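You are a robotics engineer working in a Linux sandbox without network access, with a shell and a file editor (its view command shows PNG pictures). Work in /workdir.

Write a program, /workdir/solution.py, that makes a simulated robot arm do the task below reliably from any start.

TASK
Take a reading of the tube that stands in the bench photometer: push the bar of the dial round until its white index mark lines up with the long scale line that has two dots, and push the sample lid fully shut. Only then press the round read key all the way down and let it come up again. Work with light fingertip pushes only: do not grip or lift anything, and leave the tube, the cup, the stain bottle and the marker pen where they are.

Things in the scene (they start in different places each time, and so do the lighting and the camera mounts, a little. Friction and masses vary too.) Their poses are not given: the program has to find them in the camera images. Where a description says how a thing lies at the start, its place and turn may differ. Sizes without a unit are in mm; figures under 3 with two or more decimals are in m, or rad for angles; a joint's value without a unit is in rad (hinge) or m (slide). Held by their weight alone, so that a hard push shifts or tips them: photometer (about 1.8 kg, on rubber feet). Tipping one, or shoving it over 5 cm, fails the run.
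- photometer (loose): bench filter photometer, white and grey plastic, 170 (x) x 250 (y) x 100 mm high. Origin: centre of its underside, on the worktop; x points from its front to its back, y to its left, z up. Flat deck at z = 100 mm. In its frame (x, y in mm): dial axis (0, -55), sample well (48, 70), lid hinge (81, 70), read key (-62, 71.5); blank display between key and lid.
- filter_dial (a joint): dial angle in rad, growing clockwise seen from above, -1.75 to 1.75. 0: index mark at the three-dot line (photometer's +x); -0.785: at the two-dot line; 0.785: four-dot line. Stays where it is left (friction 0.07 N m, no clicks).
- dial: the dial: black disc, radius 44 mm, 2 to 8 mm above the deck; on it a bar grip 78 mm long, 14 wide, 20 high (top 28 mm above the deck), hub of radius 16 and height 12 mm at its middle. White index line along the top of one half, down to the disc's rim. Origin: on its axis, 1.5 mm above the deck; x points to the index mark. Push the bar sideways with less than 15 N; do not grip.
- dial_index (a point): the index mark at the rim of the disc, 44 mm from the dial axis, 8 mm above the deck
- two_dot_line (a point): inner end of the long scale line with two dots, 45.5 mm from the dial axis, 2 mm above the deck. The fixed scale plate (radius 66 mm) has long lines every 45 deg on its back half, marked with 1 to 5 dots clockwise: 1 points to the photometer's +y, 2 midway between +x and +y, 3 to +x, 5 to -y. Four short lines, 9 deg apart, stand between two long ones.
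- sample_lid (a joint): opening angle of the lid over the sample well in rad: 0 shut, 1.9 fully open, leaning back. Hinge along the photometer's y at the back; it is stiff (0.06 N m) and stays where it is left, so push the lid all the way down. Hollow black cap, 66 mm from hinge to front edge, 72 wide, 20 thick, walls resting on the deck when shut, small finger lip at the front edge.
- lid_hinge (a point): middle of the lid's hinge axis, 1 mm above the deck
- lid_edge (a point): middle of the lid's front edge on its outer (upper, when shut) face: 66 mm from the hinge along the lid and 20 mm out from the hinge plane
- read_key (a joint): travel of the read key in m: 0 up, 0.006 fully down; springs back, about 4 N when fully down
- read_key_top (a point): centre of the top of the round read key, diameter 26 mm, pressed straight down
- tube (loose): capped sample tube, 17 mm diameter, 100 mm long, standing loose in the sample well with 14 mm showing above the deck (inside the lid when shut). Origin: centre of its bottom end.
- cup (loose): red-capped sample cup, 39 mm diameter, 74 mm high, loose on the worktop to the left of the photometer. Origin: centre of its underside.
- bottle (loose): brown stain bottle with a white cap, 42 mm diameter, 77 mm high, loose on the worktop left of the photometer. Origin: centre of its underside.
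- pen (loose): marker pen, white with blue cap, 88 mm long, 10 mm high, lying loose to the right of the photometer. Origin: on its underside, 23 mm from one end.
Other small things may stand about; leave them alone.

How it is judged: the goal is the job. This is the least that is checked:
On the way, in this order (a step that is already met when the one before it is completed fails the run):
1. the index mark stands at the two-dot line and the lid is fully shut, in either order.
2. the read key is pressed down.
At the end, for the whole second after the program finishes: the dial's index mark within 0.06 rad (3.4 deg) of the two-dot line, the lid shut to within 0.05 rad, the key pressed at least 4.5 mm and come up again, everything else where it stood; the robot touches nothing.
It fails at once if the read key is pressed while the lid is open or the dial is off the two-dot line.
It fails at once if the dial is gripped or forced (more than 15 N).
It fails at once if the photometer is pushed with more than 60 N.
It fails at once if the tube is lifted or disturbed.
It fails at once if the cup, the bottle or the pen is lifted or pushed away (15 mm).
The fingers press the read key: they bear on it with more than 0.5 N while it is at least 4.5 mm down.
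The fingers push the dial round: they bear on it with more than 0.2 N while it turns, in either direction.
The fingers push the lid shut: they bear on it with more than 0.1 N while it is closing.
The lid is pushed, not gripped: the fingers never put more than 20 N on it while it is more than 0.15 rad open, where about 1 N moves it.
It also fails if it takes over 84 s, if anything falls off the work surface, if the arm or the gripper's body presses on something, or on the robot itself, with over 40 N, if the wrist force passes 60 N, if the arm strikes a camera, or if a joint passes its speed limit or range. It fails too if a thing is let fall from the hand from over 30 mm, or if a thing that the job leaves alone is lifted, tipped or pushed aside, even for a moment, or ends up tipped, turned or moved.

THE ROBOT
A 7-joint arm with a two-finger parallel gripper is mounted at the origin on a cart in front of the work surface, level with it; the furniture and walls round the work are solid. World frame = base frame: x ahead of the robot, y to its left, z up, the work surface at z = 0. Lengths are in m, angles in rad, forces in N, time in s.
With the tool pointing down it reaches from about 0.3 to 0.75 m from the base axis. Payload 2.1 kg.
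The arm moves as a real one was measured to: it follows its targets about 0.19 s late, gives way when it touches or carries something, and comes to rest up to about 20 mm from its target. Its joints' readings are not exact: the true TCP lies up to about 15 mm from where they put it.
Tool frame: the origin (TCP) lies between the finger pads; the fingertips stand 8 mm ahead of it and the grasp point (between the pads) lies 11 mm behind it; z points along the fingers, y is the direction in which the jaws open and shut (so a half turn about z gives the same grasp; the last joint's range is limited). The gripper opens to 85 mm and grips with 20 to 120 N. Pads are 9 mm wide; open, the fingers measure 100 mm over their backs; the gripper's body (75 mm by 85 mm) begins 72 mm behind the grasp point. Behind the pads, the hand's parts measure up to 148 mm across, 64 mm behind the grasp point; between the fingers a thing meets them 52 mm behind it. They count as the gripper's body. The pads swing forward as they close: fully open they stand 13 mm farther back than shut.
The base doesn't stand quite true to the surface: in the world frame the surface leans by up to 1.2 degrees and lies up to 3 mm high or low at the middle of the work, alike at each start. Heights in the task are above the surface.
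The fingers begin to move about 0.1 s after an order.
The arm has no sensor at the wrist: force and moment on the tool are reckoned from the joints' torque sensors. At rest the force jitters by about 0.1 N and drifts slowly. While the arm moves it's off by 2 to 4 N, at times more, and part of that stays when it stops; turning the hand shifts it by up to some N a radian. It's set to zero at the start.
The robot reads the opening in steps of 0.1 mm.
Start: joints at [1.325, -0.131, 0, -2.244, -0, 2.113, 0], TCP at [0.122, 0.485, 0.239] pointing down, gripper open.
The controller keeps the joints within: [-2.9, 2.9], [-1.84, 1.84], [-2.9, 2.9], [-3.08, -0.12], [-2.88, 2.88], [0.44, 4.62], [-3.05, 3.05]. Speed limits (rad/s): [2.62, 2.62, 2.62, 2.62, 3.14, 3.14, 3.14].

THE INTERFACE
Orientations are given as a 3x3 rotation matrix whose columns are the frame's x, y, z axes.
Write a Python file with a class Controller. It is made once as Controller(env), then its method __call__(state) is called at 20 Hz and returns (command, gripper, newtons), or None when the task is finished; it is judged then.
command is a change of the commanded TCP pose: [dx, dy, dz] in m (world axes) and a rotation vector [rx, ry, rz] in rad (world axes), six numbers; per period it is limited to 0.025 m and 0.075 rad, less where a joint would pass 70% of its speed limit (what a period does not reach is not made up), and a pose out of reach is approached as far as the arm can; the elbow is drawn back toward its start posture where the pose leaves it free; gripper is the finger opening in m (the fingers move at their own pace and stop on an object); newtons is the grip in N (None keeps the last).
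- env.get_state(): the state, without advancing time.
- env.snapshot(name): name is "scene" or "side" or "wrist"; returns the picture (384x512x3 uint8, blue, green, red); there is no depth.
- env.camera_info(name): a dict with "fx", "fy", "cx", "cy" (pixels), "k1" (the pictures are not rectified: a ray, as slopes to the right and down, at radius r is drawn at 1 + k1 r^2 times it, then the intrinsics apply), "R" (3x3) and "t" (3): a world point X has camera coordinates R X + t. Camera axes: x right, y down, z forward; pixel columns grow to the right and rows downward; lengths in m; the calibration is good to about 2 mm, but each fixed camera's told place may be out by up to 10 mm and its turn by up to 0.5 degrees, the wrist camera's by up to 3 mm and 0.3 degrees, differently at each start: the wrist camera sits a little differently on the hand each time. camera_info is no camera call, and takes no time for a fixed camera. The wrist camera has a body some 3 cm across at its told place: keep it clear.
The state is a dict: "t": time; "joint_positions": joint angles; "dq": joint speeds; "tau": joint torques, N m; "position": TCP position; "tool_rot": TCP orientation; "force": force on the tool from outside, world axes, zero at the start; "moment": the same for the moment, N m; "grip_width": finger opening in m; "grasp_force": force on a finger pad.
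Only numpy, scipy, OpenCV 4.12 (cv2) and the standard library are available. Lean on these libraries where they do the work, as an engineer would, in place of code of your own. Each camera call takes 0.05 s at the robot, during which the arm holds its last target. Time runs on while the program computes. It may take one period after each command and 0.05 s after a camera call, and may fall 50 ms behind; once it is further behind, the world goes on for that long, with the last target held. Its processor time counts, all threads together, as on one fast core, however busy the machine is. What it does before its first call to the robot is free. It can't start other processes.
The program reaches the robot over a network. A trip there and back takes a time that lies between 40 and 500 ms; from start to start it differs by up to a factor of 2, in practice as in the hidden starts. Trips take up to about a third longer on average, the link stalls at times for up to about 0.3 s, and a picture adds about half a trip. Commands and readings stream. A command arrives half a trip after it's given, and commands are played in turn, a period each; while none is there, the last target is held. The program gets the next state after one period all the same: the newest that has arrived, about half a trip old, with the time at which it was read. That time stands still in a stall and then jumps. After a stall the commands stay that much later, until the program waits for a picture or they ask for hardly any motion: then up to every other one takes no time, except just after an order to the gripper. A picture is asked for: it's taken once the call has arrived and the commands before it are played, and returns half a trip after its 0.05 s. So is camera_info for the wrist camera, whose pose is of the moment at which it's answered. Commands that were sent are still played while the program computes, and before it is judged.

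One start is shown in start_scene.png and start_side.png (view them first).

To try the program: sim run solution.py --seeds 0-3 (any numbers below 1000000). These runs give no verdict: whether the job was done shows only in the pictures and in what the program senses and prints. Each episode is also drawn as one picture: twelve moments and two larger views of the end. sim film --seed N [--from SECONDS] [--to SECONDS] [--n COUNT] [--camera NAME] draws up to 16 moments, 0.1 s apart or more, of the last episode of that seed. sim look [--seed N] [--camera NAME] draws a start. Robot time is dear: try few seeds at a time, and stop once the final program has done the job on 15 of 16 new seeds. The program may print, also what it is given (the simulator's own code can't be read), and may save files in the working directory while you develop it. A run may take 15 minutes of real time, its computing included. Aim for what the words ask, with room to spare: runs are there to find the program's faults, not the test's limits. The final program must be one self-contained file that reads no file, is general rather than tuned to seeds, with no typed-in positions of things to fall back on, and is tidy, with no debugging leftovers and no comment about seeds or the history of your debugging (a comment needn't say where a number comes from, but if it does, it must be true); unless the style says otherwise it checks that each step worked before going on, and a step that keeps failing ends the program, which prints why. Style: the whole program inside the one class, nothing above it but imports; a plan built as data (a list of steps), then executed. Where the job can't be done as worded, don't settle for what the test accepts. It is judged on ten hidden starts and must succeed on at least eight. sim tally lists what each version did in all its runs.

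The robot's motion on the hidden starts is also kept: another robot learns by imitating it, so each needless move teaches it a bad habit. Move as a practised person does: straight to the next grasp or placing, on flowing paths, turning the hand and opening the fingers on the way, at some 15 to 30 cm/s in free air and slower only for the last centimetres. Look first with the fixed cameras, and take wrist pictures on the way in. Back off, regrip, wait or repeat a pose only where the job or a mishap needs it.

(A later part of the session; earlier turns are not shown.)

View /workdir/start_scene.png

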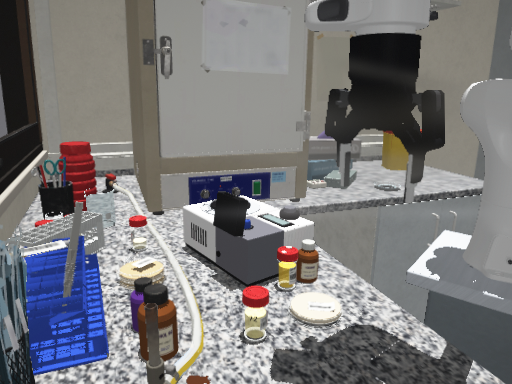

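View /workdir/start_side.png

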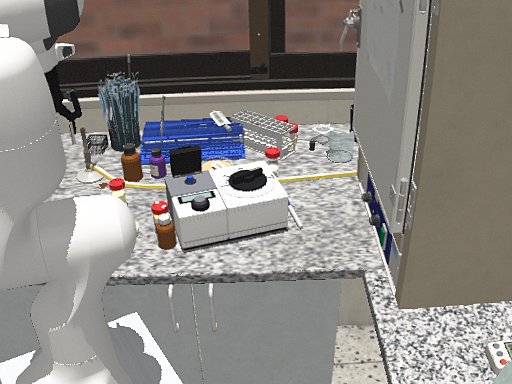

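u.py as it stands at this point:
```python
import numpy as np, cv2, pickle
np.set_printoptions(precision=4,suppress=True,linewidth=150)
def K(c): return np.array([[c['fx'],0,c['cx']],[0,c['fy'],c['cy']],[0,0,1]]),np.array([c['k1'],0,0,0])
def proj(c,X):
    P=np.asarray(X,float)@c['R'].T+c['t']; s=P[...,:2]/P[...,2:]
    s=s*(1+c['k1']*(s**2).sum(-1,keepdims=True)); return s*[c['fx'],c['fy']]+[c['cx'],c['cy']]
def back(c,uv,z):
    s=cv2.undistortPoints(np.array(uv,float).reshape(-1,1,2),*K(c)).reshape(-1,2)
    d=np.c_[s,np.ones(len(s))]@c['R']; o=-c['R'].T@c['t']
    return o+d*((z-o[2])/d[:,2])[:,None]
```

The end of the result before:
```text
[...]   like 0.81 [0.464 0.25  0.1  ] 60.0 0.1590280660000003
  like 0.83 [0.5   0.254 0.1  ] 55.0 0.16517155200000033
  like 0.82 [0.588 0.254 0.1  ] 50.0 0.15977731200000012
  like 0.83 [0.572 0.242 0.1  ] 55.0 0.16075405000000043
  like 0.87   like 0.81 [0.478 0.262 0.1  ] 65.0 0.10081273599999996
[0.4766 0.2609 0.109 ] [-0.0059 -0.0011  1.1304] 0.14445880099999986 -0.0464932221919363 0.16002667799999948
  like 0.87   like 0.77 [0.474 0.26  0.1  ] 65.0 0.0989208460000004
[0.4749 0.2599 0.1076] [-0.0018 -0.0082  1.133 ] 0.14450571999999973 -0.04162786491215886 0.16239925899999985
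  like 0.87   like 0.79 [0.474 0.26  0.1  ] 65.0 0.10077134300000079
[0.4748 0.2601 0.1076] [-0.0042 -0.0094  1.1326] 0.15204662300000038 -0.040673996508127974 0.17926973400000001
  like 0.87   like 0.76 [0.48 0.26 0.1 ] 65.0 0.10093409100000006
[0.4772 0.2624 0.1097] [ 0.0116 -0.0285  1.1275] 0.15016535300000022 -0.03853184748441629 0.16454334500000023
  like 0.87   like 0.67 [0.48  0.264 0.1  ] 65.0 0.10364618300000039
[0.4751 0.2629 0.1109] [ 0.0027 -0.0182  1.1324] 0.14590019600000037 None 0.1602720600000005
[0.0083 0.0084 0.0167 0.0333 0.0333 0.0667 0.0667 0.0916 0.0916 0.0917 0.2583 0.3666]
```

```bash
cd /workdir; cat > wrap.txt <<'E'

import pickle, os, time
_Base = Controller
class Controller(_Base):
    def __init__(s, env):
        s.log=[]; s.pics=[]; s.step=''
        super().__init__(env)
        def tag(n,a):
            def f():
                s.step=n; print(f'{s.state["t"]:.2f} == {n}'); yield from a()
            return f
        s.plan=[(n,tag(n,a),r) for n,a,r in s.plan]
    def __call__(s, st):
        o=super().__call__(st)
        if s.deck_pos is not None: s.log.append((st['t'],s.step,s.to_deck(s.goal),s.to_deck(s.tip(st)),s.deck_rot.T@s.trim,s.deck_rot.T@st['force'],s.tip(st),st['tool_rot']))
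        if o is None:
            k=len(os.listdir('/workdir/d')); print('log',k,'end',st['t'])
            pickle.dump((s.log,s.pics),open(f'/workdir/d/r{k}.pkl','wb'))
        return o
    def wrist_picture(s):
        b=s.state; r=super().wrist_picture(); s.pics.append([r[0],r[1],r[2],b,s.state]); return r
    def read_bearing(s,p,c):
        r=super().read_bearing(p,c); s.pics[-1]+=[s.deck_rot,s.deck_pos,r]
        print(f'  {s.state["t"]:.2f} deck',(s.deck_pos*1e3).round(1),Rotation.from_matrix(s.deck_rot).as_euler('xyz').round(3),'tip',(s.to_deck(s.pics[-1][2])*1e3).round(1),'togo',None if r is None else round(np.pi/4-r,3)); return r
    def press(s,stop,force):
        h=yield from super().press(stop,force); print('  press',((s.to_deck(s.tip(s.state))-stop)*1e3).round(1),'F',s.state['force'].round(1)); return h
E
cat > go.sh <<'E'
cd /workdir; cat solution.py wrap.txt > dev.py; sim run dev.py --seeds $1
E
cat > show.py <<'E'
from u import *
import sys
L,P=pickle.load(open(f'd/r{sys.argv[1]}.pkl','rb'))
a,b,n=(float(x) for x in sys.argv[2:5])
for i,l in enumerate(L):
    if a<=l[0]<=b and i%n==0: print(f'{l[0]:.2f}',l[1][-4:],*[(l[k]*1e3).round(1) for k in(2,3,4)],l[5].round(1))
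I=[p[0] for p in P]; I+=[0*I[0]]*(-len(I)%3)
cv2.imwrite('a.png',np.vstack([np.hstack(I[i:i+3]) for i in range(0,len(I),3)]))
E
bash go.sh 1
```

```text
seed 1: ran (24.88 s, 0.12 s of it while the program computed)
  peaks (forces smoothed over 0.04 s; joint_speed as a share of its limit): {'wrist_N': 11.17, 'joint_speed': 0.32}
  printed:
    0.05 == find the photometer
    0.38 == look it over
      2.66 deck [560.3 236.8 108.5] [-0.004 -0.019  1.174] tip [ 94.2  98.2 111.3] togo 1.916
    2.66 == shut the lid
      press [ 1.7  2.2 -1.7] F [-1.   0.5 12.1]
    6.12 == set the dial
      8.00 deck [556.9 234.  105.6] [-0.006 -0.015  1.18 ] tip [-14.3 -90.3  57.9] togo None
      10.38 deck [554.7 235.1 105.2] [ 1.000e-03 -8.000e-03  1.177e+00] tip [ 43.5 -64.3  16.4] togo 0.759
      12.00 deck [556.1 233.2 106.2] [-0.003 -0.007  1.174] tip [ 33.6 -46.9  18.4] togo None
    Could not set the dial: the index line is hidden.
    12.80 == set the dial
      13.67 deck [557.7 233.2 105.5] [-0.004 -0.007  1.172] tip [ 27.4 -70.4  61.7] togo 0.18
      14.98 deck [555.6 234.1 105.2] [-0.003 -0.007  1.176] tip [ 35.7 -59.8  13.4] togo 0.18
      16.41 deck [555.6 234.  105.2] [-0.002 -0.005  1.176] tip [ 34.3 -54.   18.8] togo 0.18
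      17.48 deck [555.9 234.1 105.9] [-0.003 -0.006  1.176] tip [ 30.9 -50.5  16.6] togo None
    Could not set the dial: the index line is hidden.
    18.27 == set the dial
      18.93 deck [557.2 234.2 107.4] [-0.004 -0.005  1.175] tip [ 34.9 -53.3  54.2] togo 0.178
      20.11 deck [556.1 234.2 105.6] [-0.004 -0.002  1.176] tip [ 34.4 -53.8  20.3] togo 0.173
      22.71 deck [555.7 234.1 105.5] [-0.003 -0.002  1.176] tip [ 31.6 -50.2  19.9] togo None
    Could not set the dial: the index line is hidden.
    Giving up: 'set the dial' failed 3 times.
    log 3 end 23.4667
seed 1 drawn, picture: /workdir/pics/film_4_1.png
1 run
```

```bash
cd /workdir; python3 show.py 3 1.5 13 2
```

View /workdir/a.png

```text
1.53 over [114.4 219.9 126.7] [101.8 321.9 126.9] [0.6 0.  0.1] [1.4 1.2 0.3]
1.63 over [115.5 192.6 126.3] [102.9 296.9 127. ] [0.8 0.  0.1] [0.7 1.5 0.3]
1.73 over [116.6 165.2 126. ] [104.2 270.9 126.9] [1.1 0.  0.1] [0.9 1.8 0.4]
1.83 over [117.7 138.1 125.7] [105.7 243.9 126.7] [ 1.3 -0.   0.1] [-0.4  2.7 -0.2]
1.93 over [118.6 115.1 125.4] [107.1 215.5 126.3] [ 1.6 -0.   0.1] [0.8 0.8 0.2]
2.03 over [119.3  97.9 125.2] [109.  187.3 125.9] [ 1.9 -0.   0.1] [ 1.4  1.1 -0. ]
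2.13 over [119.7  86.5 125.1] [111.2 159.6 125.3] [ 2.1 -0.1  0.2] [ 0.   1.9 -0.4]
2.23 over [120.   80.8 125. ] [112.5 133.6 124.5] [ 2.4 -0.   0.2] [0.6 0.1 0. ]
2.33 over [120.  80. 125.] [113.5 111.6 123.6] [2.8 0.  0.3] [ 0.4  0.9 -0.4]
2.43  lid [ 97.4  97.8 114.7] [ 90.7 113.  112.9] [3.4 0.4 0.9] [ 1.   1.3 -0.1]
2.83  lid [101.7  95.1 112. ] [ 97.2  97.5 111.4] [3.4 0.6 1.9] [ 0.4  1.1 -1.1]
2.92  lid [110.6  89.7 106.4] [ 98.   98.3 111.8] [3.2 0.6 2.7] [-0.1  1.1 -1.1]
3.02  lid [123.4  81.9  98.3] [ 98.6  98.6 112.2] [3.2 0.2 3.1] [-0.2  0.9 -0.5]
3.12  lid [135.4  74.6  90.6] [100.2  97.9 112.4] [ 3.2 -0.1  3.3] [-0.3  1.5 -0.5]
3.23  lid [141.5  70.9  84.1] [104.6  95.2 111.4] [ 3.  -0.3  3.3] [-0.6  1.5  0.6]
3.33  lid [143.   70.   73.7] [112.8  90.2 107.9] [ 2.9 -0.4  3.2] [-1.   1.8  1.2]
3.42  lid [143.   70.   59.2] [123.4  83.4 101.3] [ 2.7 -0.4  3. ] [0.4 1.6 1. ]
3.52  lid [141.4  70.   50.5] [133.   76.8  92.1] [ 2.6 -0.5  2.9] [ 2.1 -0.7  0.5]
3.61  lid [136.   70.   47.7] [137.4  73.6  82.8] [ 2.9 -0.7  3.3] [ 1.9 -0.5  0.7]
3.72  lid [126.5  70.   47.6] [137.9  72.9  68.8] [ 3.5 -1.1  3.2] [1.4 0.2 0.1]
3.83  lid [116.6  70.   48.1] [137.7  72.5  56.1] [ 4.3 -1.5  3.2] [ 1.9  1.  -1.4]
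3.92  lid [106.9  70.   49.1] [137.2  71.3  48.9] [ 4.5 -1.8  2.7] [1.9 0.6 1. ]
4.02  lid [97.3 70.  51.3] [134.9  69.3  46.1] [ 4.4 -1.8  2.9] [1.9 1.7 0.9]
4.12  lid [87.5 70.  52.5] [129.9  65.9  44. ] [ 4.5 -1.3  3.4] [ 2.3  0.9 -0.6]
4.22  lid [77.7 70.  52. ] [122.7  63.6  43.2] [ 4.4 -0.4  4. ] [ 2.1  0.5 -1.2]
4.33  lid [68.2 70.  49.6] [114.1  62.5  44.3] [4.2 0.4 4.7] [ 2.2  1.3 -0.8]
4.42  lid [59.3 70.  45.4] [105.9  62.6  46.6] [3.8 1.2 5.2] [ 1.3  0.9 -1.6]
4.53  lid [51.4 70.  39.7] [96.8 63.4 49.2] [3.3 2.  5.7] [ 2.4 -0.7 -1.8]
4.63  lid [44.6 70.  32.6] [88.3 63.7 50.4] [2.6 2.7 6. ] [ 3.  -0.6  1.5]
4.72  lid [41.  70.  27.9] [81.  63.9 50.7] [1.5 3.2 6.2] [ 3.5 -0.5  2.6]
4.83  lid [39.2 70.  25.4] [72.3 64.2 49.3] [0.4 3.7 6.2] [ 3.5 -1.2  4.6]
4.93  lid [38.3 70.  22.9] [62.2 65.1 44.7] [-0.8  4.3  6.2] [ 1.2 -1.   4.3]
5.02  lid [37.9 70.  20.4] [54.9 65.8 39.8] [-2.2  5.   6.2] [ 0.9 -2.2  4.3]
5.12  lid [37.7 70.  17.9] [47.8 66.5 33.6] [-3.5  5.8  6.2] [ 1.9 -1.9  3.6]
5.22  lid [37.6 70.  15.4] [44.3 67.7 29. ] [-4.5  6.4  6.2] [ 2.3 -1.7  3.4]
5.33  lid [37.5 70.  12.9] [41.7 69.6 24.6] [-5.3  6.7  6.2] [ 2.1 -1.2  3. ]
5.42  lid [37.5 70.  10.4] [40.5 70.9 22.1] [-5.9  6.5  6.2] [ 1.3 -1.8  3.3]
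5.52  lid [37.5 70.   7.9] [39.3 72.1 19.7] [-6.3  6.1  6.2] [ 1.2 -1.9  5.7]
5.62  lid [37.5 70.   5.4] [39.3 72.3 19.6] [-6.7  5.5  6.2] [ 0.9 -1.2  5.8]
5.72  lid [37.5 70.   2.9] [39.2 72.2 19.6] [-7.1  5.   6.2] [ 1.  -0.7  6.5]
5.83  lid [37.5 70.   0.4] [39.2 72.2 19.5] [-7.5  4.5  6.2] [ 0.6 -0.5  8.1]
5.92  lid [37.5 70.  -2.1] [39.2 72.2 19.4] [-7.9  3.9  6.2] [0.7 0.3 9.4]
6.03  lid [37.5 70.  -2.1] [39.2 72.2 19.4] [-8.3  3.4  6.2] [ 0.3  0.7 10.7]
6.12 dial [37.5 70.   0.5] [39.2 72.2 21. ] [-8.5  3.2  6.2] [ 0.3  1.1 12.1]
6.21 dial [37.5 70.   6.2] [39.1 72.2 21. ] [-8.5  3.2  6.2] [ 0.2  1.6 12.9]
6.33 dial [37.5 70.  17.8] [39.1 72.1 21. ] [-8.5  3.2  6.2] [ 0.5  1.9 12.6]
6.42 dial [37.5 70.  32.4] [39.1 72.1 21. ] [-8.5  3.2  6.2] [ 0.7  1.9 11.2]
6.53 dial [37.2 68.9 45.5] [39.2 72.1 21.2] [-8.5  3.2  6.2] [1.2 0.7 6.6]
6.62 dial [36.1 65.  52. ] [39.2 71.9 21.6] [-8.8  2.9  6.1] [1.5 0.4 1. ]
6.72 dial [33.5 56.  54.7] [38.5 71.3 23.8] [-8.9  2.7  6.1] [ 1.4  0.1 -0.9]
6.83 dial [28.9 39.4 55. ] [36.6 71.5 31.7] [-8.9  2.6  6.1] [ 2.1  0.7 -1.8]
6.92 dial [22.5 17.  55. ] [34.9 70.3 41.2] [-8.6  2.4  6.1] [ 2.1 -0.3 -1.6]
7.03 dial [15.1 -9.3 55. ] [32.3 65.4 50.4] [-8.1  2.4  6.1] [ 1.5  0.2 -0.1]
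7.12 dial [  7.6 -35.6  55. ] [28.4 56.2 55.5] [-7.7  2.3  6.2] [ 1.6  2.2 -0.2]
7.22 dial [  1.3 -57.9  55. ] [20.3 39.1 59.4] [-7.3  2.2  6. ] [ 1.   1.7 -0.2]
7.33 dial [ -3.4 -74.6  55. ] [11.3 17.  61.7] [-7.   2.   5.7] [1.4 2.2 0.5]
7.42 dial [ -6.5 -85.8  55. ] [ 1.8 -9.2 62.7] [-6.6  1.9  5.4] [ 1.   1.9 -0. ]
7.53 dial [ -8.1 -91.2  55. ] [ -6.9 -35.1  62.2] [-6.2  1.7  5.1] [1.  1.1 0.9]
7.62 dial [ -8.3 -92.1  55. ] [-13.7 -57.1  60.6] [-5.6  1.5  4.6] [ 1.6 -0.9 -0.8]
7.72 dial [ -8.3 -92.1  55. ] [-18.  -73.3  58.7] [-4.6  1.   4.1] [ 1.8 -0.9  0.8]
8.04 dial [ -5.6 -93.9  54.8] [-13.2 -91.3  57.5] [-2.6  0.3  4.1] [ 0.4 -1.   1. ]
8.15 dial [ -7.1 -92.9  46.7] [-11.3 -90.9  57.6] [-1.  -0.5  4.1] [ 1.1 -0.9  1.1]
8.25 dial [ -8.2 -92.1  38.2] [-10.6 -90.8  57.9] [ 0.4 -1.4  3.8] [ 0.9 -0.8  0.9]
8.35 dial [ -8.3 -92.1  31.4] [-10.2 -90.6  57.2] [ 1.5 -2.2  3.5] [ 0.4 -1.   1.6]
8.45 dial [ -8.3 -92.1  24.6] [-10.4 -89.4  53.4] [ 2.4 -2.9  3.3] [ 1.7 -0.7  1.3]
8.56 dial [ -7.6 -91.7  18.7] [-11.3 -87.4  46.1] [ 3.  -3.7  3. ] [ 1.7 -0.3  2. ]
8.65 dial [ -4.5 -90.3  17.1] [-11.4 -86.6  38.8] [ 3.6 -4.7  2.9] [ 1.5 -0.2  1.5]
8.75 dial [ -0.2 -88.4  17. ] [-10.9 -86.8  30.7] [ 4.2 -5.7  2.9] [ 2.1 -0.2  1.3]
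8.84 dial [  4.5 -87.   17. ] [-10.3 -87.1  23.9] [ 4.6 -6.7  2.9] [ 1.4 -0.2  1.7]
8.95 dial [  9.2 -86.   17. ] [ -8.5 -86.7  18.2] [ 5.  -7.8  2.9] [1.  0.  0.5]
9.05 dial [ 13.9 -84.6  17. ] [ -4.8 -86.   16.4] [ 5.4 -8.7  3. ] [ 0.9 -0.7 -0. ]
9.15 dial [ 18.3 -82.6  17. ] [ -1.  -85.8  16.4] [ 5.6 -9.3  3.1] [-3.  -0.4  0.9]
9.23 dial [ 22.3 -79.8  17. ] [  1.6 -86.4  16.6] [ 5.7 -9.6  3.2] [-2.8 -0.2  0.5]
9.34 dial [ 25.8 -76.5  17. ] [  5.5 -87.5  16.9] [ 6.  -9.5  3.3] [-2.6  0.5  0.7]
9.45 dial [ 28.7 -72.6  17. ] [ 10.2 -88.2  17.1] [ 6.3 -9.   3.3] [-3.2 -0.7  0.4]
9.54 dial [ 30.9 -68.3  17. ] [ 14.4 -88.   17.1] [ 6.7 -8.1  3.2] [-2.3 -0.8  0.6]
9.65 dial [ 32.4 -63.7  17. ] [ 19.  -86.4  17.1] [ 7.  -7.1  3.2] [-2.2 -2.   1.4]
9.75 dial [ 33.2 -58.9  17. ] [ 22.7 -83.7  17.1] [ 7.3 -5.9  3.2] [-1.8 -1.9  1.7]
9.84 dial [ 33.3 -54.   17. ] [ 26.2 -80.6  17.1] [ 7.6 -4.6  3.2] [-2.3 -2.1  1. ]
9.95 dial [ 33.1 -51.2  17. ] [ 30.5 -76.7  17. ] [ 7.5 -3.3  3.2] [-2.3 -2.4 -0.2]
10.05 dial [ 33.1 -51.2  17. ] [ 34.6 -72.9  17. ] [ 7.1 -2.1  3.2] [ 0.2 -4.2  0. ]
10.15 dial [ 32.3 -52.7  17.9] [ 39.1 -70.6  17.9] [ 6.7 -1.6  3.4] [ 0.5 -4.2  0.9]
10.48 dial [ 30.9 -51.3  17.9] [ 43.9 -63.1  16.4] [ 6.5 -1.7  3.8] [ 2.1 -4.3  0.6]
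10.58 dial [ 29.5 -49.9  17.9] [ 43.9 -62.9  16.3] [ 6.4 -1.9  4.2] [ 2.3 -4.3  0.6]
10.68 dial [ 28.1 -48.5  17.9] [ 43.9 -62.7  16.4] [ 6.2 -2.1  4.6] [ 2.7 -4.4  0.2]
10.78 dial [ 26.7 -47.1  17.9] [ 43.8 -62.2  16.4] [ 5.9 -2.3  5. ] [ 3.4 -4.8  0.1]
10.88 dial [ 25.3 -45.7  17.9] [ 43.8 -61.3  16.5] [ 5.6 -2.6  5.4] [ 4.5 -5.4 -0.3]
10.98 dial [ 23.8 -44.3  17.9] [ 43.8 -60.1  16.6] [ 5.1 -3.1  5.7] [ 5.3 -4.8 -0.9]
11.08 dial [ 22.4 -42.8  17.9] [ 43.8 -58.7  16.6] [ 4.5 -3.7  6. ] [ 6.4 -4.7 -1.3]
11.18 dial [ 21.  -41.4  17.9] [ 43.7 -57.4  16.7] [ 3.7 -4.5  6.3] [ 6.7 -4.6 -1.6]
11.28 dial [ 19.6 -40.   17.9] [ 43.5 -55.9  16.7] [ 2.8 -5.4  6.6] [ 6.5 -4.4 -2.2]
11.37 dial [ 18.3 -38.7  17.9] [ 43.3 -54.7  16.8] [ 1.7 -6.5  6.9] [ 7.5 -4.4 -2. ]
11.48 dial [ 17.7 -38.1  17.9] [ 41.9 -53.   17.2] [ 0.6 -7.6  7.2] [ 6.7 -4.4 -1.6]
11.58 dial [ 17.5 -37.9  17.9] [ 40.  -51.2  17.7] [-0.5 -8.8  7.2] [ 7.  -4.1 -1.7]
11.68 dial [ 17.5 -37.9  17.9] [ 37.9 -49.3  18.2] [-1.6 -9.9  7.2] [ 5.7 -3.2 -1.9]
11.78 dial [ 33.2 -47.   19.3] [ 36.9 -46.1  17.6] [0. 0. 0.] [ 5.9 -2.5 -2.2]
12.10 dial [ 33.2 -47.   24.2] [ 32.4 -47.6  18.7] [0. 0. 0.] [ 5.4 -2.  -1.1]
12.20 dial [ 33.2 -47.   34. ] [ 32.  -47.9  18.8] [0. 0. 0.] [ 5.7 -2.1 -1.3]
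12.29 dial [ 33.2 -47.   44.9] [ 32.4 -47.6  18.8] [0. 0. 0.] [ 2.6 -3.3 -0.7]
12.40 dial [ 33.2 -47.   52.5] [ 32.5 -47.8  19. ] [0. 0. 0.] [ 1.5 -1.8 -1.4]
12.49 dial [ 33.2 -47.   55. ] [ 33.6 -48.4  20.8] [-0.   0.2  0. ] [ 1.2 -0.6 -1. ]
12.60 dial [ 33.2 -47.   55. ] [ 34.9 -49.   27.3] [-0.2  0.5  0.2] [ 1.7 -0.  -0.9]
12.70 dial [ 33.2 -47.   55. ] [ 35.9 -49.4  36.1] [-0.7  0.9  0.7] [ 2.2  0.3 -0.4]
12.80 dial [ 33.2 -47.8  55. ] [ 36.2 -49.6  43.9] [-1.3  1.5  1.9] [ 1.6  0.5 -0.9]
12.90 dial [ 32.8 -53.1  55. ] [ 36.1 -49.4  47.9] [-2.1  2.1  3.4] [ 2.3 -0.5 -1.2]
13.00 dial [ 32. -64.  55.] [ 35.9 -49.2  48.7] [-2.8  2.5  4.9] [ 1.9 -0.8 -1.3]
```

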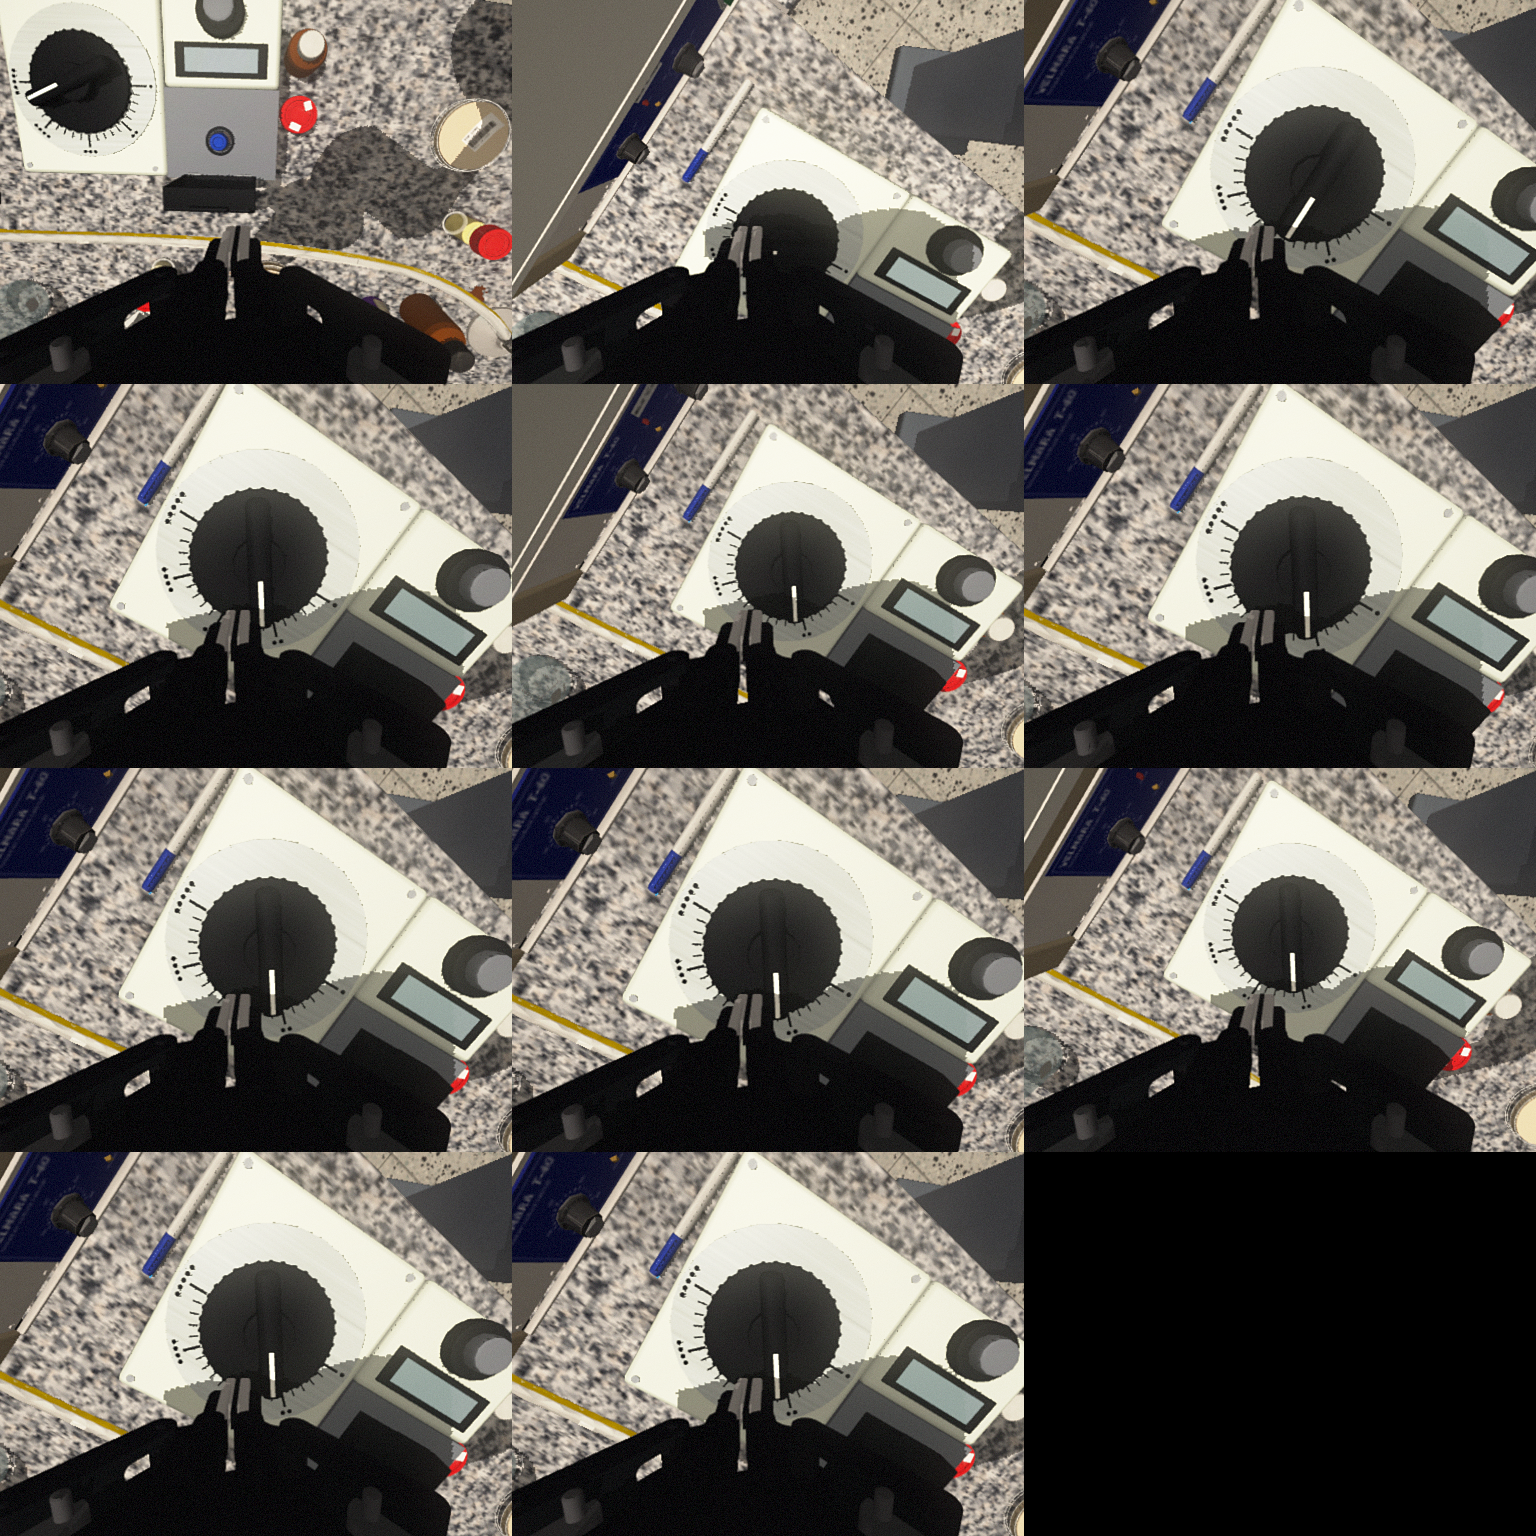

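```bash
cd /workdir; cat > idn.py <<'E'
from u import *
from scipy.spatial.transform import Rotation as Ro
from scipy.optimize import least_squares
L,P=pickle.load(open('d/q.pkl','rb'))
DH=[(0,.333,0),(0,0,-1),(0,.316,1),(.0825,0,1),(-.0825,.384,-1),(0,0,1),(.088,0,1)]
def frames(q):
    T=np.eye(4);o=[];z=[]
    for (a,d,al),t in zip(DH,q):
        ca,sa=np.cos(al*np.pi/2),np.sin(al*np.pi/2);c,s=np.cos(t),np.sin(t)
        T=T@np.array([[c,-s,0,a],[s*ca,c*ca,-sa,-d*sa],[s*sa,c*sa,ca,d*ca],[0,0,0,1]]);o.append(T[:3,3]);z.append(T[:3,2])
    return np.array(o),np.array(z)
def jac(q,l):
    o,z=frames(q);p=o[-1]+l*z[-1];return np.vstack([np.cross(z,p-o).T,z.T])
if __name__=='__main__':
    s=L[0][0];o,z=frames(s['joint_positions']);print((s['position']-o[-1])@z[-1],s['position']-o[-1])
    l=(s['position']-o[-1])@z[-1]
    Kq=np.diag([40,30,50,25,35,25,10.]);Kx=np.diag([400,400,400,15,15,15.])
    for i in (60,103,163,206,250,294):
        s,p,R=L[i];q=s['joint_positions'];J=jac(q,l);Jf=jac(q,.107);Kk=Jf.T@Kx@Jf+Kq
        e=np.r_[p-s['position'],Ro.from_matrix(R@s['tool_rot'].T).as_rotvec()]
        print(i,q.round(3),'\n  dq',(q-L[i-25][0]['joint_positions']).round(3),'\n  K e',(Kk@np.linalg.pinv(J)@e).round(2),'JtF',(J.T@np.r_[s['force'],s['moment']]).round(2))
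    print(np.linalg.inv((J@np.linalg.inv(Kk)@J.T)[:3,:3]))
    for i in range(104,165,4): print(L[i][0]['joint_positions'])
E
python3 idn.py
```

```text
0.290426 [-0.0002 -0.0009 -0.2904]
60 [ 0.807 -0.081 -0.287 -2.189 -0.036  2.112 -0.861] 
  dq [-0.169  0.084  0.074  0.08   0.014  0.    -0.127] 
  K e [-0.    0.1  -0.19  1.49  0.41  0.01 -0.53] JtF [ 0.3   0.88  0.28 -1.07  0.13 -0.4  -0.01]
103 [ 0.61   0.187 -0.149 -2.072  0.028  2.242 -1.253] 
  dq [-0.103  0.149  0.079  0.081  0.024  0.059 -0.178] 
  K e [-0.27 -0.68  0.    1.58  0.16  0.73 -0.53] JtF [ 0.44  1.44  0.5  -2.38  0.09 -1.56 -0.07]
163 [ 0.547  0.187 -0.059 -2.075  0.028  2.242 -1.253] 
  dq [-0.018  0.     0.021 -0.002 -0.     0.     0.   ] 
  K e [ 0.06 -2.33 -0.29 -0.29 -0.58  0.73  0.29] JtF [ 0.11  0.11  0.11 -0.08  0.01  0.02  0.01]
206 [ 0.523  0.187 -0.043 -2.075  0.028  2.242 -1.253] 
  dq [-0.013 -0.     0.008 -0.    -0.    -0.    -0.   ] 
  K e [ 0.12 -2.07 -0.22  0.48 -0.8   0.8   0.1 ] JtF [ 1.06  0.92  1.16 -1.44  0.5  -0.91  0.02]
250 [ 0.671  0.131  0.039 -2.027  0.019  2.169 -0.433] 
  dq [ 0.079 -0.02   0.024  0.04  -0.007 -0.054  0.375] 
  K e [ 0.03 -1.89 -0.33  1.43 -1.01 -0.74  0.54] JtF [-0.61  0.13 -0.65  0.18 -0.36  0.31  0.04]
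294 [ 0.634 -0.137 -0.038 -2.479  0.011  2.32  -0.505] 
  dq [-0.028 -0.145 -0.027 -0.225 -0.005  0.086 -0.051] 
  K e [-0.46 -1.76 -0.38 -0.38 -1.13  0.71 -0.51] JtF [-0.28  0.06 -0.25  0.18 -0.17  0.29  0.03]
[[ 442.2521   11.9884 -168.4811]
 [  11.9884  447.8389 -125.6676]
 [-168.4811 -125.6676  661.8082]]
[ 0.6079  0.187  -0.1466 -2.072   0.0281  2.2419 -1.253 ]
[ 0.5947  0.187  -0.1333 -2.0717  0.0281  2.2419 -1.253 ]
[ 0.5893  0.187  -0.1275 -2.0716  0.0281  2.2419 -1.253 ]
[ 0.5828  0.187  -0.1202 -2.0716  0.0281  2.2419 -1.253 ]
[ 0.5772  0.187  -0.1123 -2.0716  0.0281  2.2419 -1.253 ]
[ 0.5733  0.187  -0.1047 -2.0716  0.0281  2.2419 -1.253 ]
[ 0.5703  0.187  -0.0969 -2.0716  0.0281  2.2419 -1.253 ]
[ 0.5681  0.187  -0.0898 -2.0716  0.0281  2.2419 -1.253 ]
[ 0.5662  0.187  -0.0834 -2.0719  0.0281  2.2419 -1.253 ]
[ 0.5642  0.187  -0.0784 -2.0734  0.0281  2.2419 -1.253 ]
[ 0.5614  0.187  -0.0737 -2.0748  0.0281  2.2419 -1.253 ]
[ 0.5582  0.187  -0.07   -2.0751  0.0281  2.2419 -1.253 ]
[ 0.5548  0.187  -0.0666 -2.0751  0.0281  2.2419 -1.253 ]
[ 0.552   0.187  -0.0638 -2.0751  0.0281  2.2419 -1.253 ]
[ 0.5491  0.187  -0.0609 -2.0751  0.0281  2.2419 -1.253 ]
[ 0.5468  0.187  -0.0585 -2.0751  0.0281  2.2419 -1.253 ]
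```

```bash
cd /workdir; which gcc cc; cat > fit.py <<'E'
from idn import *
l=.2904
q0=np.array([1.325,-.131,0,-2.244,0,2.113,0])
def mass(q):
    o,z=frames(q);M=np.zeros((7,7))
    for k,p,m in [(2,(o[1]+o[2])/2,2.),(2,o[2],2.5),(3,o[3],3.6),(4,(o[3]+o[4])/2,1.5),(4,o[4],1.),(5,o[5],1.7),(6,o[6]+.08*z[6],.75),(6,o[6]+.16*z[6],1.1)]:
        J=np.cross(z,p-o).T;J[:,k+1:]=0;W=z.T.copy();W[:,k+1:]=0;M+=m*J.T@J+.003*m*W.T@W
    return M
def targets(P,R,qs,kn):
    q=qs.copy();Q=[]
    for i in range(len(P)):
        J=jac(q,l);Ji=np.linalg.pinv(J)
        dx=np.r_[P[i]-P[max(i-1,0)],Ro.from_matrix(R[i]@R[max(i-1,0)].T).as_rotvec()]
        d=Ji@dx+kn*(np.eye(7)-Ji@J)@(q0-q)
        J=jac(q+d/2,l);Ji=np.linalg.pinv(J);q=q+Ji@dx+kn*(np.eye(7)-Ji@J)@(q0-q);Q.append(q)
    return np.array(Q)
if __name__=='__main__':
    T=np.array([s['t'] for s,_,_ in L]);Q=np.array([s['joint_positions'] for s,_,_ in L])
    Pc=np.array([p for _,p,_ in L]);Rc=np.array([r for _,_,r in L])
    for kn in (.01,.02,.03,.05,.08,.1,.15):
        Qd=targets(Pc,Rc,Q[0],kn);print(kn,[(Qd[i]-Q[i])[[0,2]].round(3) for i in (45,60,103,163,206,250,294)])
    for kn in (.05,):
        Qd=targets(Pc,Rc,Q[0],kn)
        for i in (60,103,163,206,250,294):print((Qd[i]-Q[i]).round(3))
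E
python3 fit.py
```

```text
0.01 [array([ 0.108, -0.107]), array([ 0.182, -0.183]), array([ 0.257, -0.27 ]), array([ 0.289, -0.295]), array([ 0.285, -0.293]), array([ 0.308, -0.316]), array([ 0.304, -0.312])]
0.02 [array([ 0.103, -0.102]), array([ 0.174, -0.174]), array([ 0.216, -0.228]), array([ 0.25 , -0.255]), array([ 0.257, -0.263]), array([ 0.294, -0.302]), array([ 0.312, -0.32 ])]
0.03 [array([ 0.098, -0.097]), array([ 0.167, -0.168]), array([ 0.189, -0.2  ]), array([ 0.238, -0.243]), array([ 0.251, -0.258]), array([ 0.296, -0.303]), array([ 0.325, -0.332])]
0.05 [array([ 0.09, -0.09]), array([ 0.158, -0.159]), array([ 0.159, -0.168]), array([ 0.234, -0.24 ]), array([ 0.249, -0.256]), array([ 0.301, -0.308]), array([ 0.34 , -0.348])]
0.08 [array([ 0.082, -0.082]), array([ 0.152, -0.153]), array([ 0.141, -0.149]), array([ 0.235, -0.24 ]), array([ 0.249, -0.255]), array([ 0.304, -0.312]), array([ 0.35 , -0.357])]
0.1 [array([ 0.079, -0.078]), array([ 0.15 , -0.151]), array([ 0.136, -0.144]), array([ 0.236, -0.241]), array([ 0.248, -0.255]), array([ 0.305, -0.312]), array([ 0.352, -0.36 ])]
0.15 [array([ 0.073, -0.073]), array([ 0.148, -0.149]), array([ 0.132, -0.14 ]), array([ 0.236, -0.241]), array([ 0.248, -0.254]), array([ 0.305, -0.313]), array([ 0.355, -0.363])]
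[ 0.158  0.01  -0.159  0.023 -0.    -0.011 -0.018]
[ 0.159  0.014 -0.168  0.014  0.052  0.006 -0.056]
[ 0.234 -0.021 -0.24  -0.029  0.035  0.02  -0.017]
[ 0.249 -0.011 -0.256 -0.015  0.039  0.016 -0.028]
[ 0.301 -0.004 -0.308  0.013  0.02  -0.033 -0.001]
[ 0.34  -0.038 -0.348 -0.023 -0.103  0.017  0.045]
which: no gcc in (/usr/local/sbin:/usr/local/bin:/usr/sbin:/usr/bin:/sbin:/bin)
which: no cc in (/usr/local/sbin:/usr/local/bin:/usr/sbin:/usr/bin:/sbin:/bin)
```

```bash
cd /workdir; cat > fit.py <<'E'
from idn import *
l=.2904
def mass(q):
    o,z=frames(q);M=np.zeros((7,7))
    for k,p,m in [(2,(o[1]+o[2])/2,2.),(2,o[2],2.5),(3,o[3],3.6),(4,(o[3]+o[4])/2,1.5),(4,o[4],1.),(5,o[5],1.7),(6,o[6]+.08*z[6],.75),(6,o[6]+.16*z[6],1.1)]:
        J=np.cross(z,p-o).T;J[:,k+1:]=0;W=z.T.copy();W[:,k+1:]=0;M+=m*J.T@J+.003*m*W.T@W
    return M
def ikstep(q,dx,kn):
    def f(q):
        J=jac(q,l);Ji=np.linalg.pinv(J);return Ji@dx-kn*(np.eye(7)-Ji@J)[:,2]*q[2]
    return q+f(q+f(q)/2)
def targets(P,R,q,kn):
    Q=[]
    for i in range(len(P)):
        j=max(i-1,0);q=ikstep(q,np.r_[P[i]-P[j],Ro.from_matrix(R[i]@R[j].T).as_rotvec()],kn);Q.append(q)
    return np.array(Q)
if __name__=='__main__':
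    T=np.array([s['t'] for s,_,_ in L]);Q=np.array([s['joint_positions'] for s,_,_ in L])
    Pc=np.array([p for _,p,_ in L]);Rc=np.array([r for _,_,r in L])
    for kn in (.02,.03,.04,.05,.06,.08,.1):
        Qd=targets(Pc,Rc,Q[0],kn);print(kn,[(Qd[i]-Q[i])[2].round(3) for i in (45,60,103,163,206,250,294)])
    Qd=targets(Pc,Rc,Q[0],.05)
    for i in (60,103,163,206,250,294):print((Qd[i]-Q[i]).round(3))
    dt=.005;tt=np.arange(0,T[-1],dt)
    Jf=np.array([jac(q,.107) for q in Q]);Ms=np.array([mass(q) for q in Q]);Jt=np.array([jac(q,l+.008) for q in Q])
    idx=np.clip(np.searchsorted(T,tt),0,len(T)-1)
    # play times
    tp=T.copy()
    x0=np.r_[[1.,1.4,.8,1.4,.6,.7,.5],np.zeros(7),1,1,1,1,1,1,.2,.1,.05]
    Kq=np.array([40,30,50,25,35,25,10.]);Dq=np.array([4,6,5,5,3,2,1.])
    JJ=np.einsum('nki,nkj->nij',Jf[:,:3],Jf[:,:3]);WW=np.einsum('nki,nkj->nij',Jf[:,3:],Jf[:,3:])
    cache={}
    def sim(X):
        B=len(X);f=abs(X[:,:7]);b=X[:,7:14];c=lambda i:X[:,i,None,None]
        QD=[]
        for x in X:
            if x[22] not in cache: cache[x[22]]=targets(Pc,Rc,Q[0],x[22])
            qd=cache[x[22]];ts=np.c_[np.maximum(T-.05,np.r_[-1,T[:-1]]+1e-4),T].ravel();vs=np.repeat(np.vstack([qd[:1],qd]),2,0)[1:-1]
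            QD.append(np.array([np.interp(tt-x[21],ts,v) for v in vs.T]).T)
        QD=np.array(QD);q=np.tile(Q[0],(B,1));v=0*q;fr=0*q;out=[];last=-1
        for n,i in enumerate(idx):
            if i!=last:
                K=c(14)*np.diag(Kq)+c(15)*400*JJ[i]+c(16)*15*WW[i];D=c(17)*np.diag(Dq)+c(18)*37*JJ[i]+c(19)*2*WW[i];M=Ms[i]+abs(c(20))*np.eye(7)
                A=M+dt*D;Ai=np.linalg.inv(A)*dt;dg=np.abs(Ai).sum(2);last=i
            vf=(Ai@(M@v[...,None]/dt+K@(QD[:,n]-q)[...,None]+b[...,None]))[...,0]
            for _ in range(3): fr=np.clip(fr+(vf-(Ai@fr[...,None])[...,0])/dg,-f,f)
            v=vf-(Ai@fr[...,None])[...,0];q=q+dt*v;out.append(q)
        return np.array(out)[np.clip((T/dt).round().astype(int),0,len(tt)-1)].transpose(1,0,2)
    def res(X):
        e=sim(X)-Q;return np.c_[(np.einsum('nij,bnj->bni',Jt[:,:3],e)*1e3).reshape(len(X),-1),(e*150).reshape(len(X),-1),(X-x0)*2]
    def jf(x):
        h=np.r_[[.02]*21,.002,.001];r=res(np.vstack([x,x+np.diag(h)]));return ((r[1:]-r[0])/h[:,None]).T
    o=least_squares(lambda x:res(x[None])[0],x0,jf,x_scale=np.r_[[1]*21,.05,.03],max_nfev=25)
    print(o.x[:7],o.x[7:14],o.x[14:],sep='\n');e=o.fun[:3*len(T)].reshape(-1,3);print(e.std(0),abs(e).max(0),o.fun[3*len(T):10*len(T)].reshape(-1,7).std(0)/150);np.save('fit.npy',o.x)
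E
OMP_NUM_THREADS=1 OPENBLAS_NUM_THREADS=1 python3 fit.py
```

```text
0.02 [np.float64(-0.01), np.float64(-0.04), np.float64(-0.073), np.float64(-0.057), np.float64(-0.036), np.float64(-0.044), np.float64(-0.011)]
0.03 [np.float64(0.032), np.float64(0.017), np.float64(-0.001), np.float64(0.004), np.float64(0.011), np.float64(-0.016), np.float64(0.01)]
0.04 [np.float64(0.07), np.float64(0.064), np.float64(0.047), np.float64(0.033), np.float64(0.029), np.float64(-0.011), np.float64(0.016)]
0.05 [np.float64(0.102), np.float64(0.103), np.float64(0.08), np.float64(0.048), np.float64(0.037), np.float64(-0.012), np.float64(0.018)]
0.06 [np.float64(0.131), np.float64(0.134), np.float64(0.102), np.float64(0.055), np.float64(0.04), np.float64(-0.015), np.float64(0.019)]
0.08 [np.float64(0.18), np.float64(0.182), np.float64(0.126), np.float64(0.06), np.float64(0.041), np.float64(-0.021), np.float64(0.023)]
0.1 [np.float64(0.217), np.float64(0.215), np.float64(0.138), np.float64(0.06), np.float64(0.042), np.float64(-0.026), np.float64(0.026)]
[-0.108  0.016  0.103  0.023  0.022 -0.011 -0.034]
[-0.08   0.005  0.08   0.013 -0.011  0.008 -0.013]
[-0.046 -0.028  0.048 -0.029 -0.026  0.021  0.025]
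[-0.035 -0.019  0.037 -0.016 -0.027  0.018  0.017]
[ 0.014 -0.008 -0.012  0.012 -0.023 -0.032  0.03 ]
[-0.025 -0.026  0.018 -0.024 -0.016  0.02  -0.02 ]
[1.0221 1.2885 0.7117 1.0019 0.8355 0.8806 0.6023]
[ 0.1016  1.245  -0.2701 -0.6428  0.2735 -0.0205 -0.0388]
[1.1041 1.0131 1.0331 1.0819 1.0444 1.1202 0.0333 0.1898 0.0363]
[0.6169 0.639  0.5299] [3.2636 2.6245 2.2426] [0.0022 0.0017 0.002  0.0015 0.001  0.001  0.0031]
```

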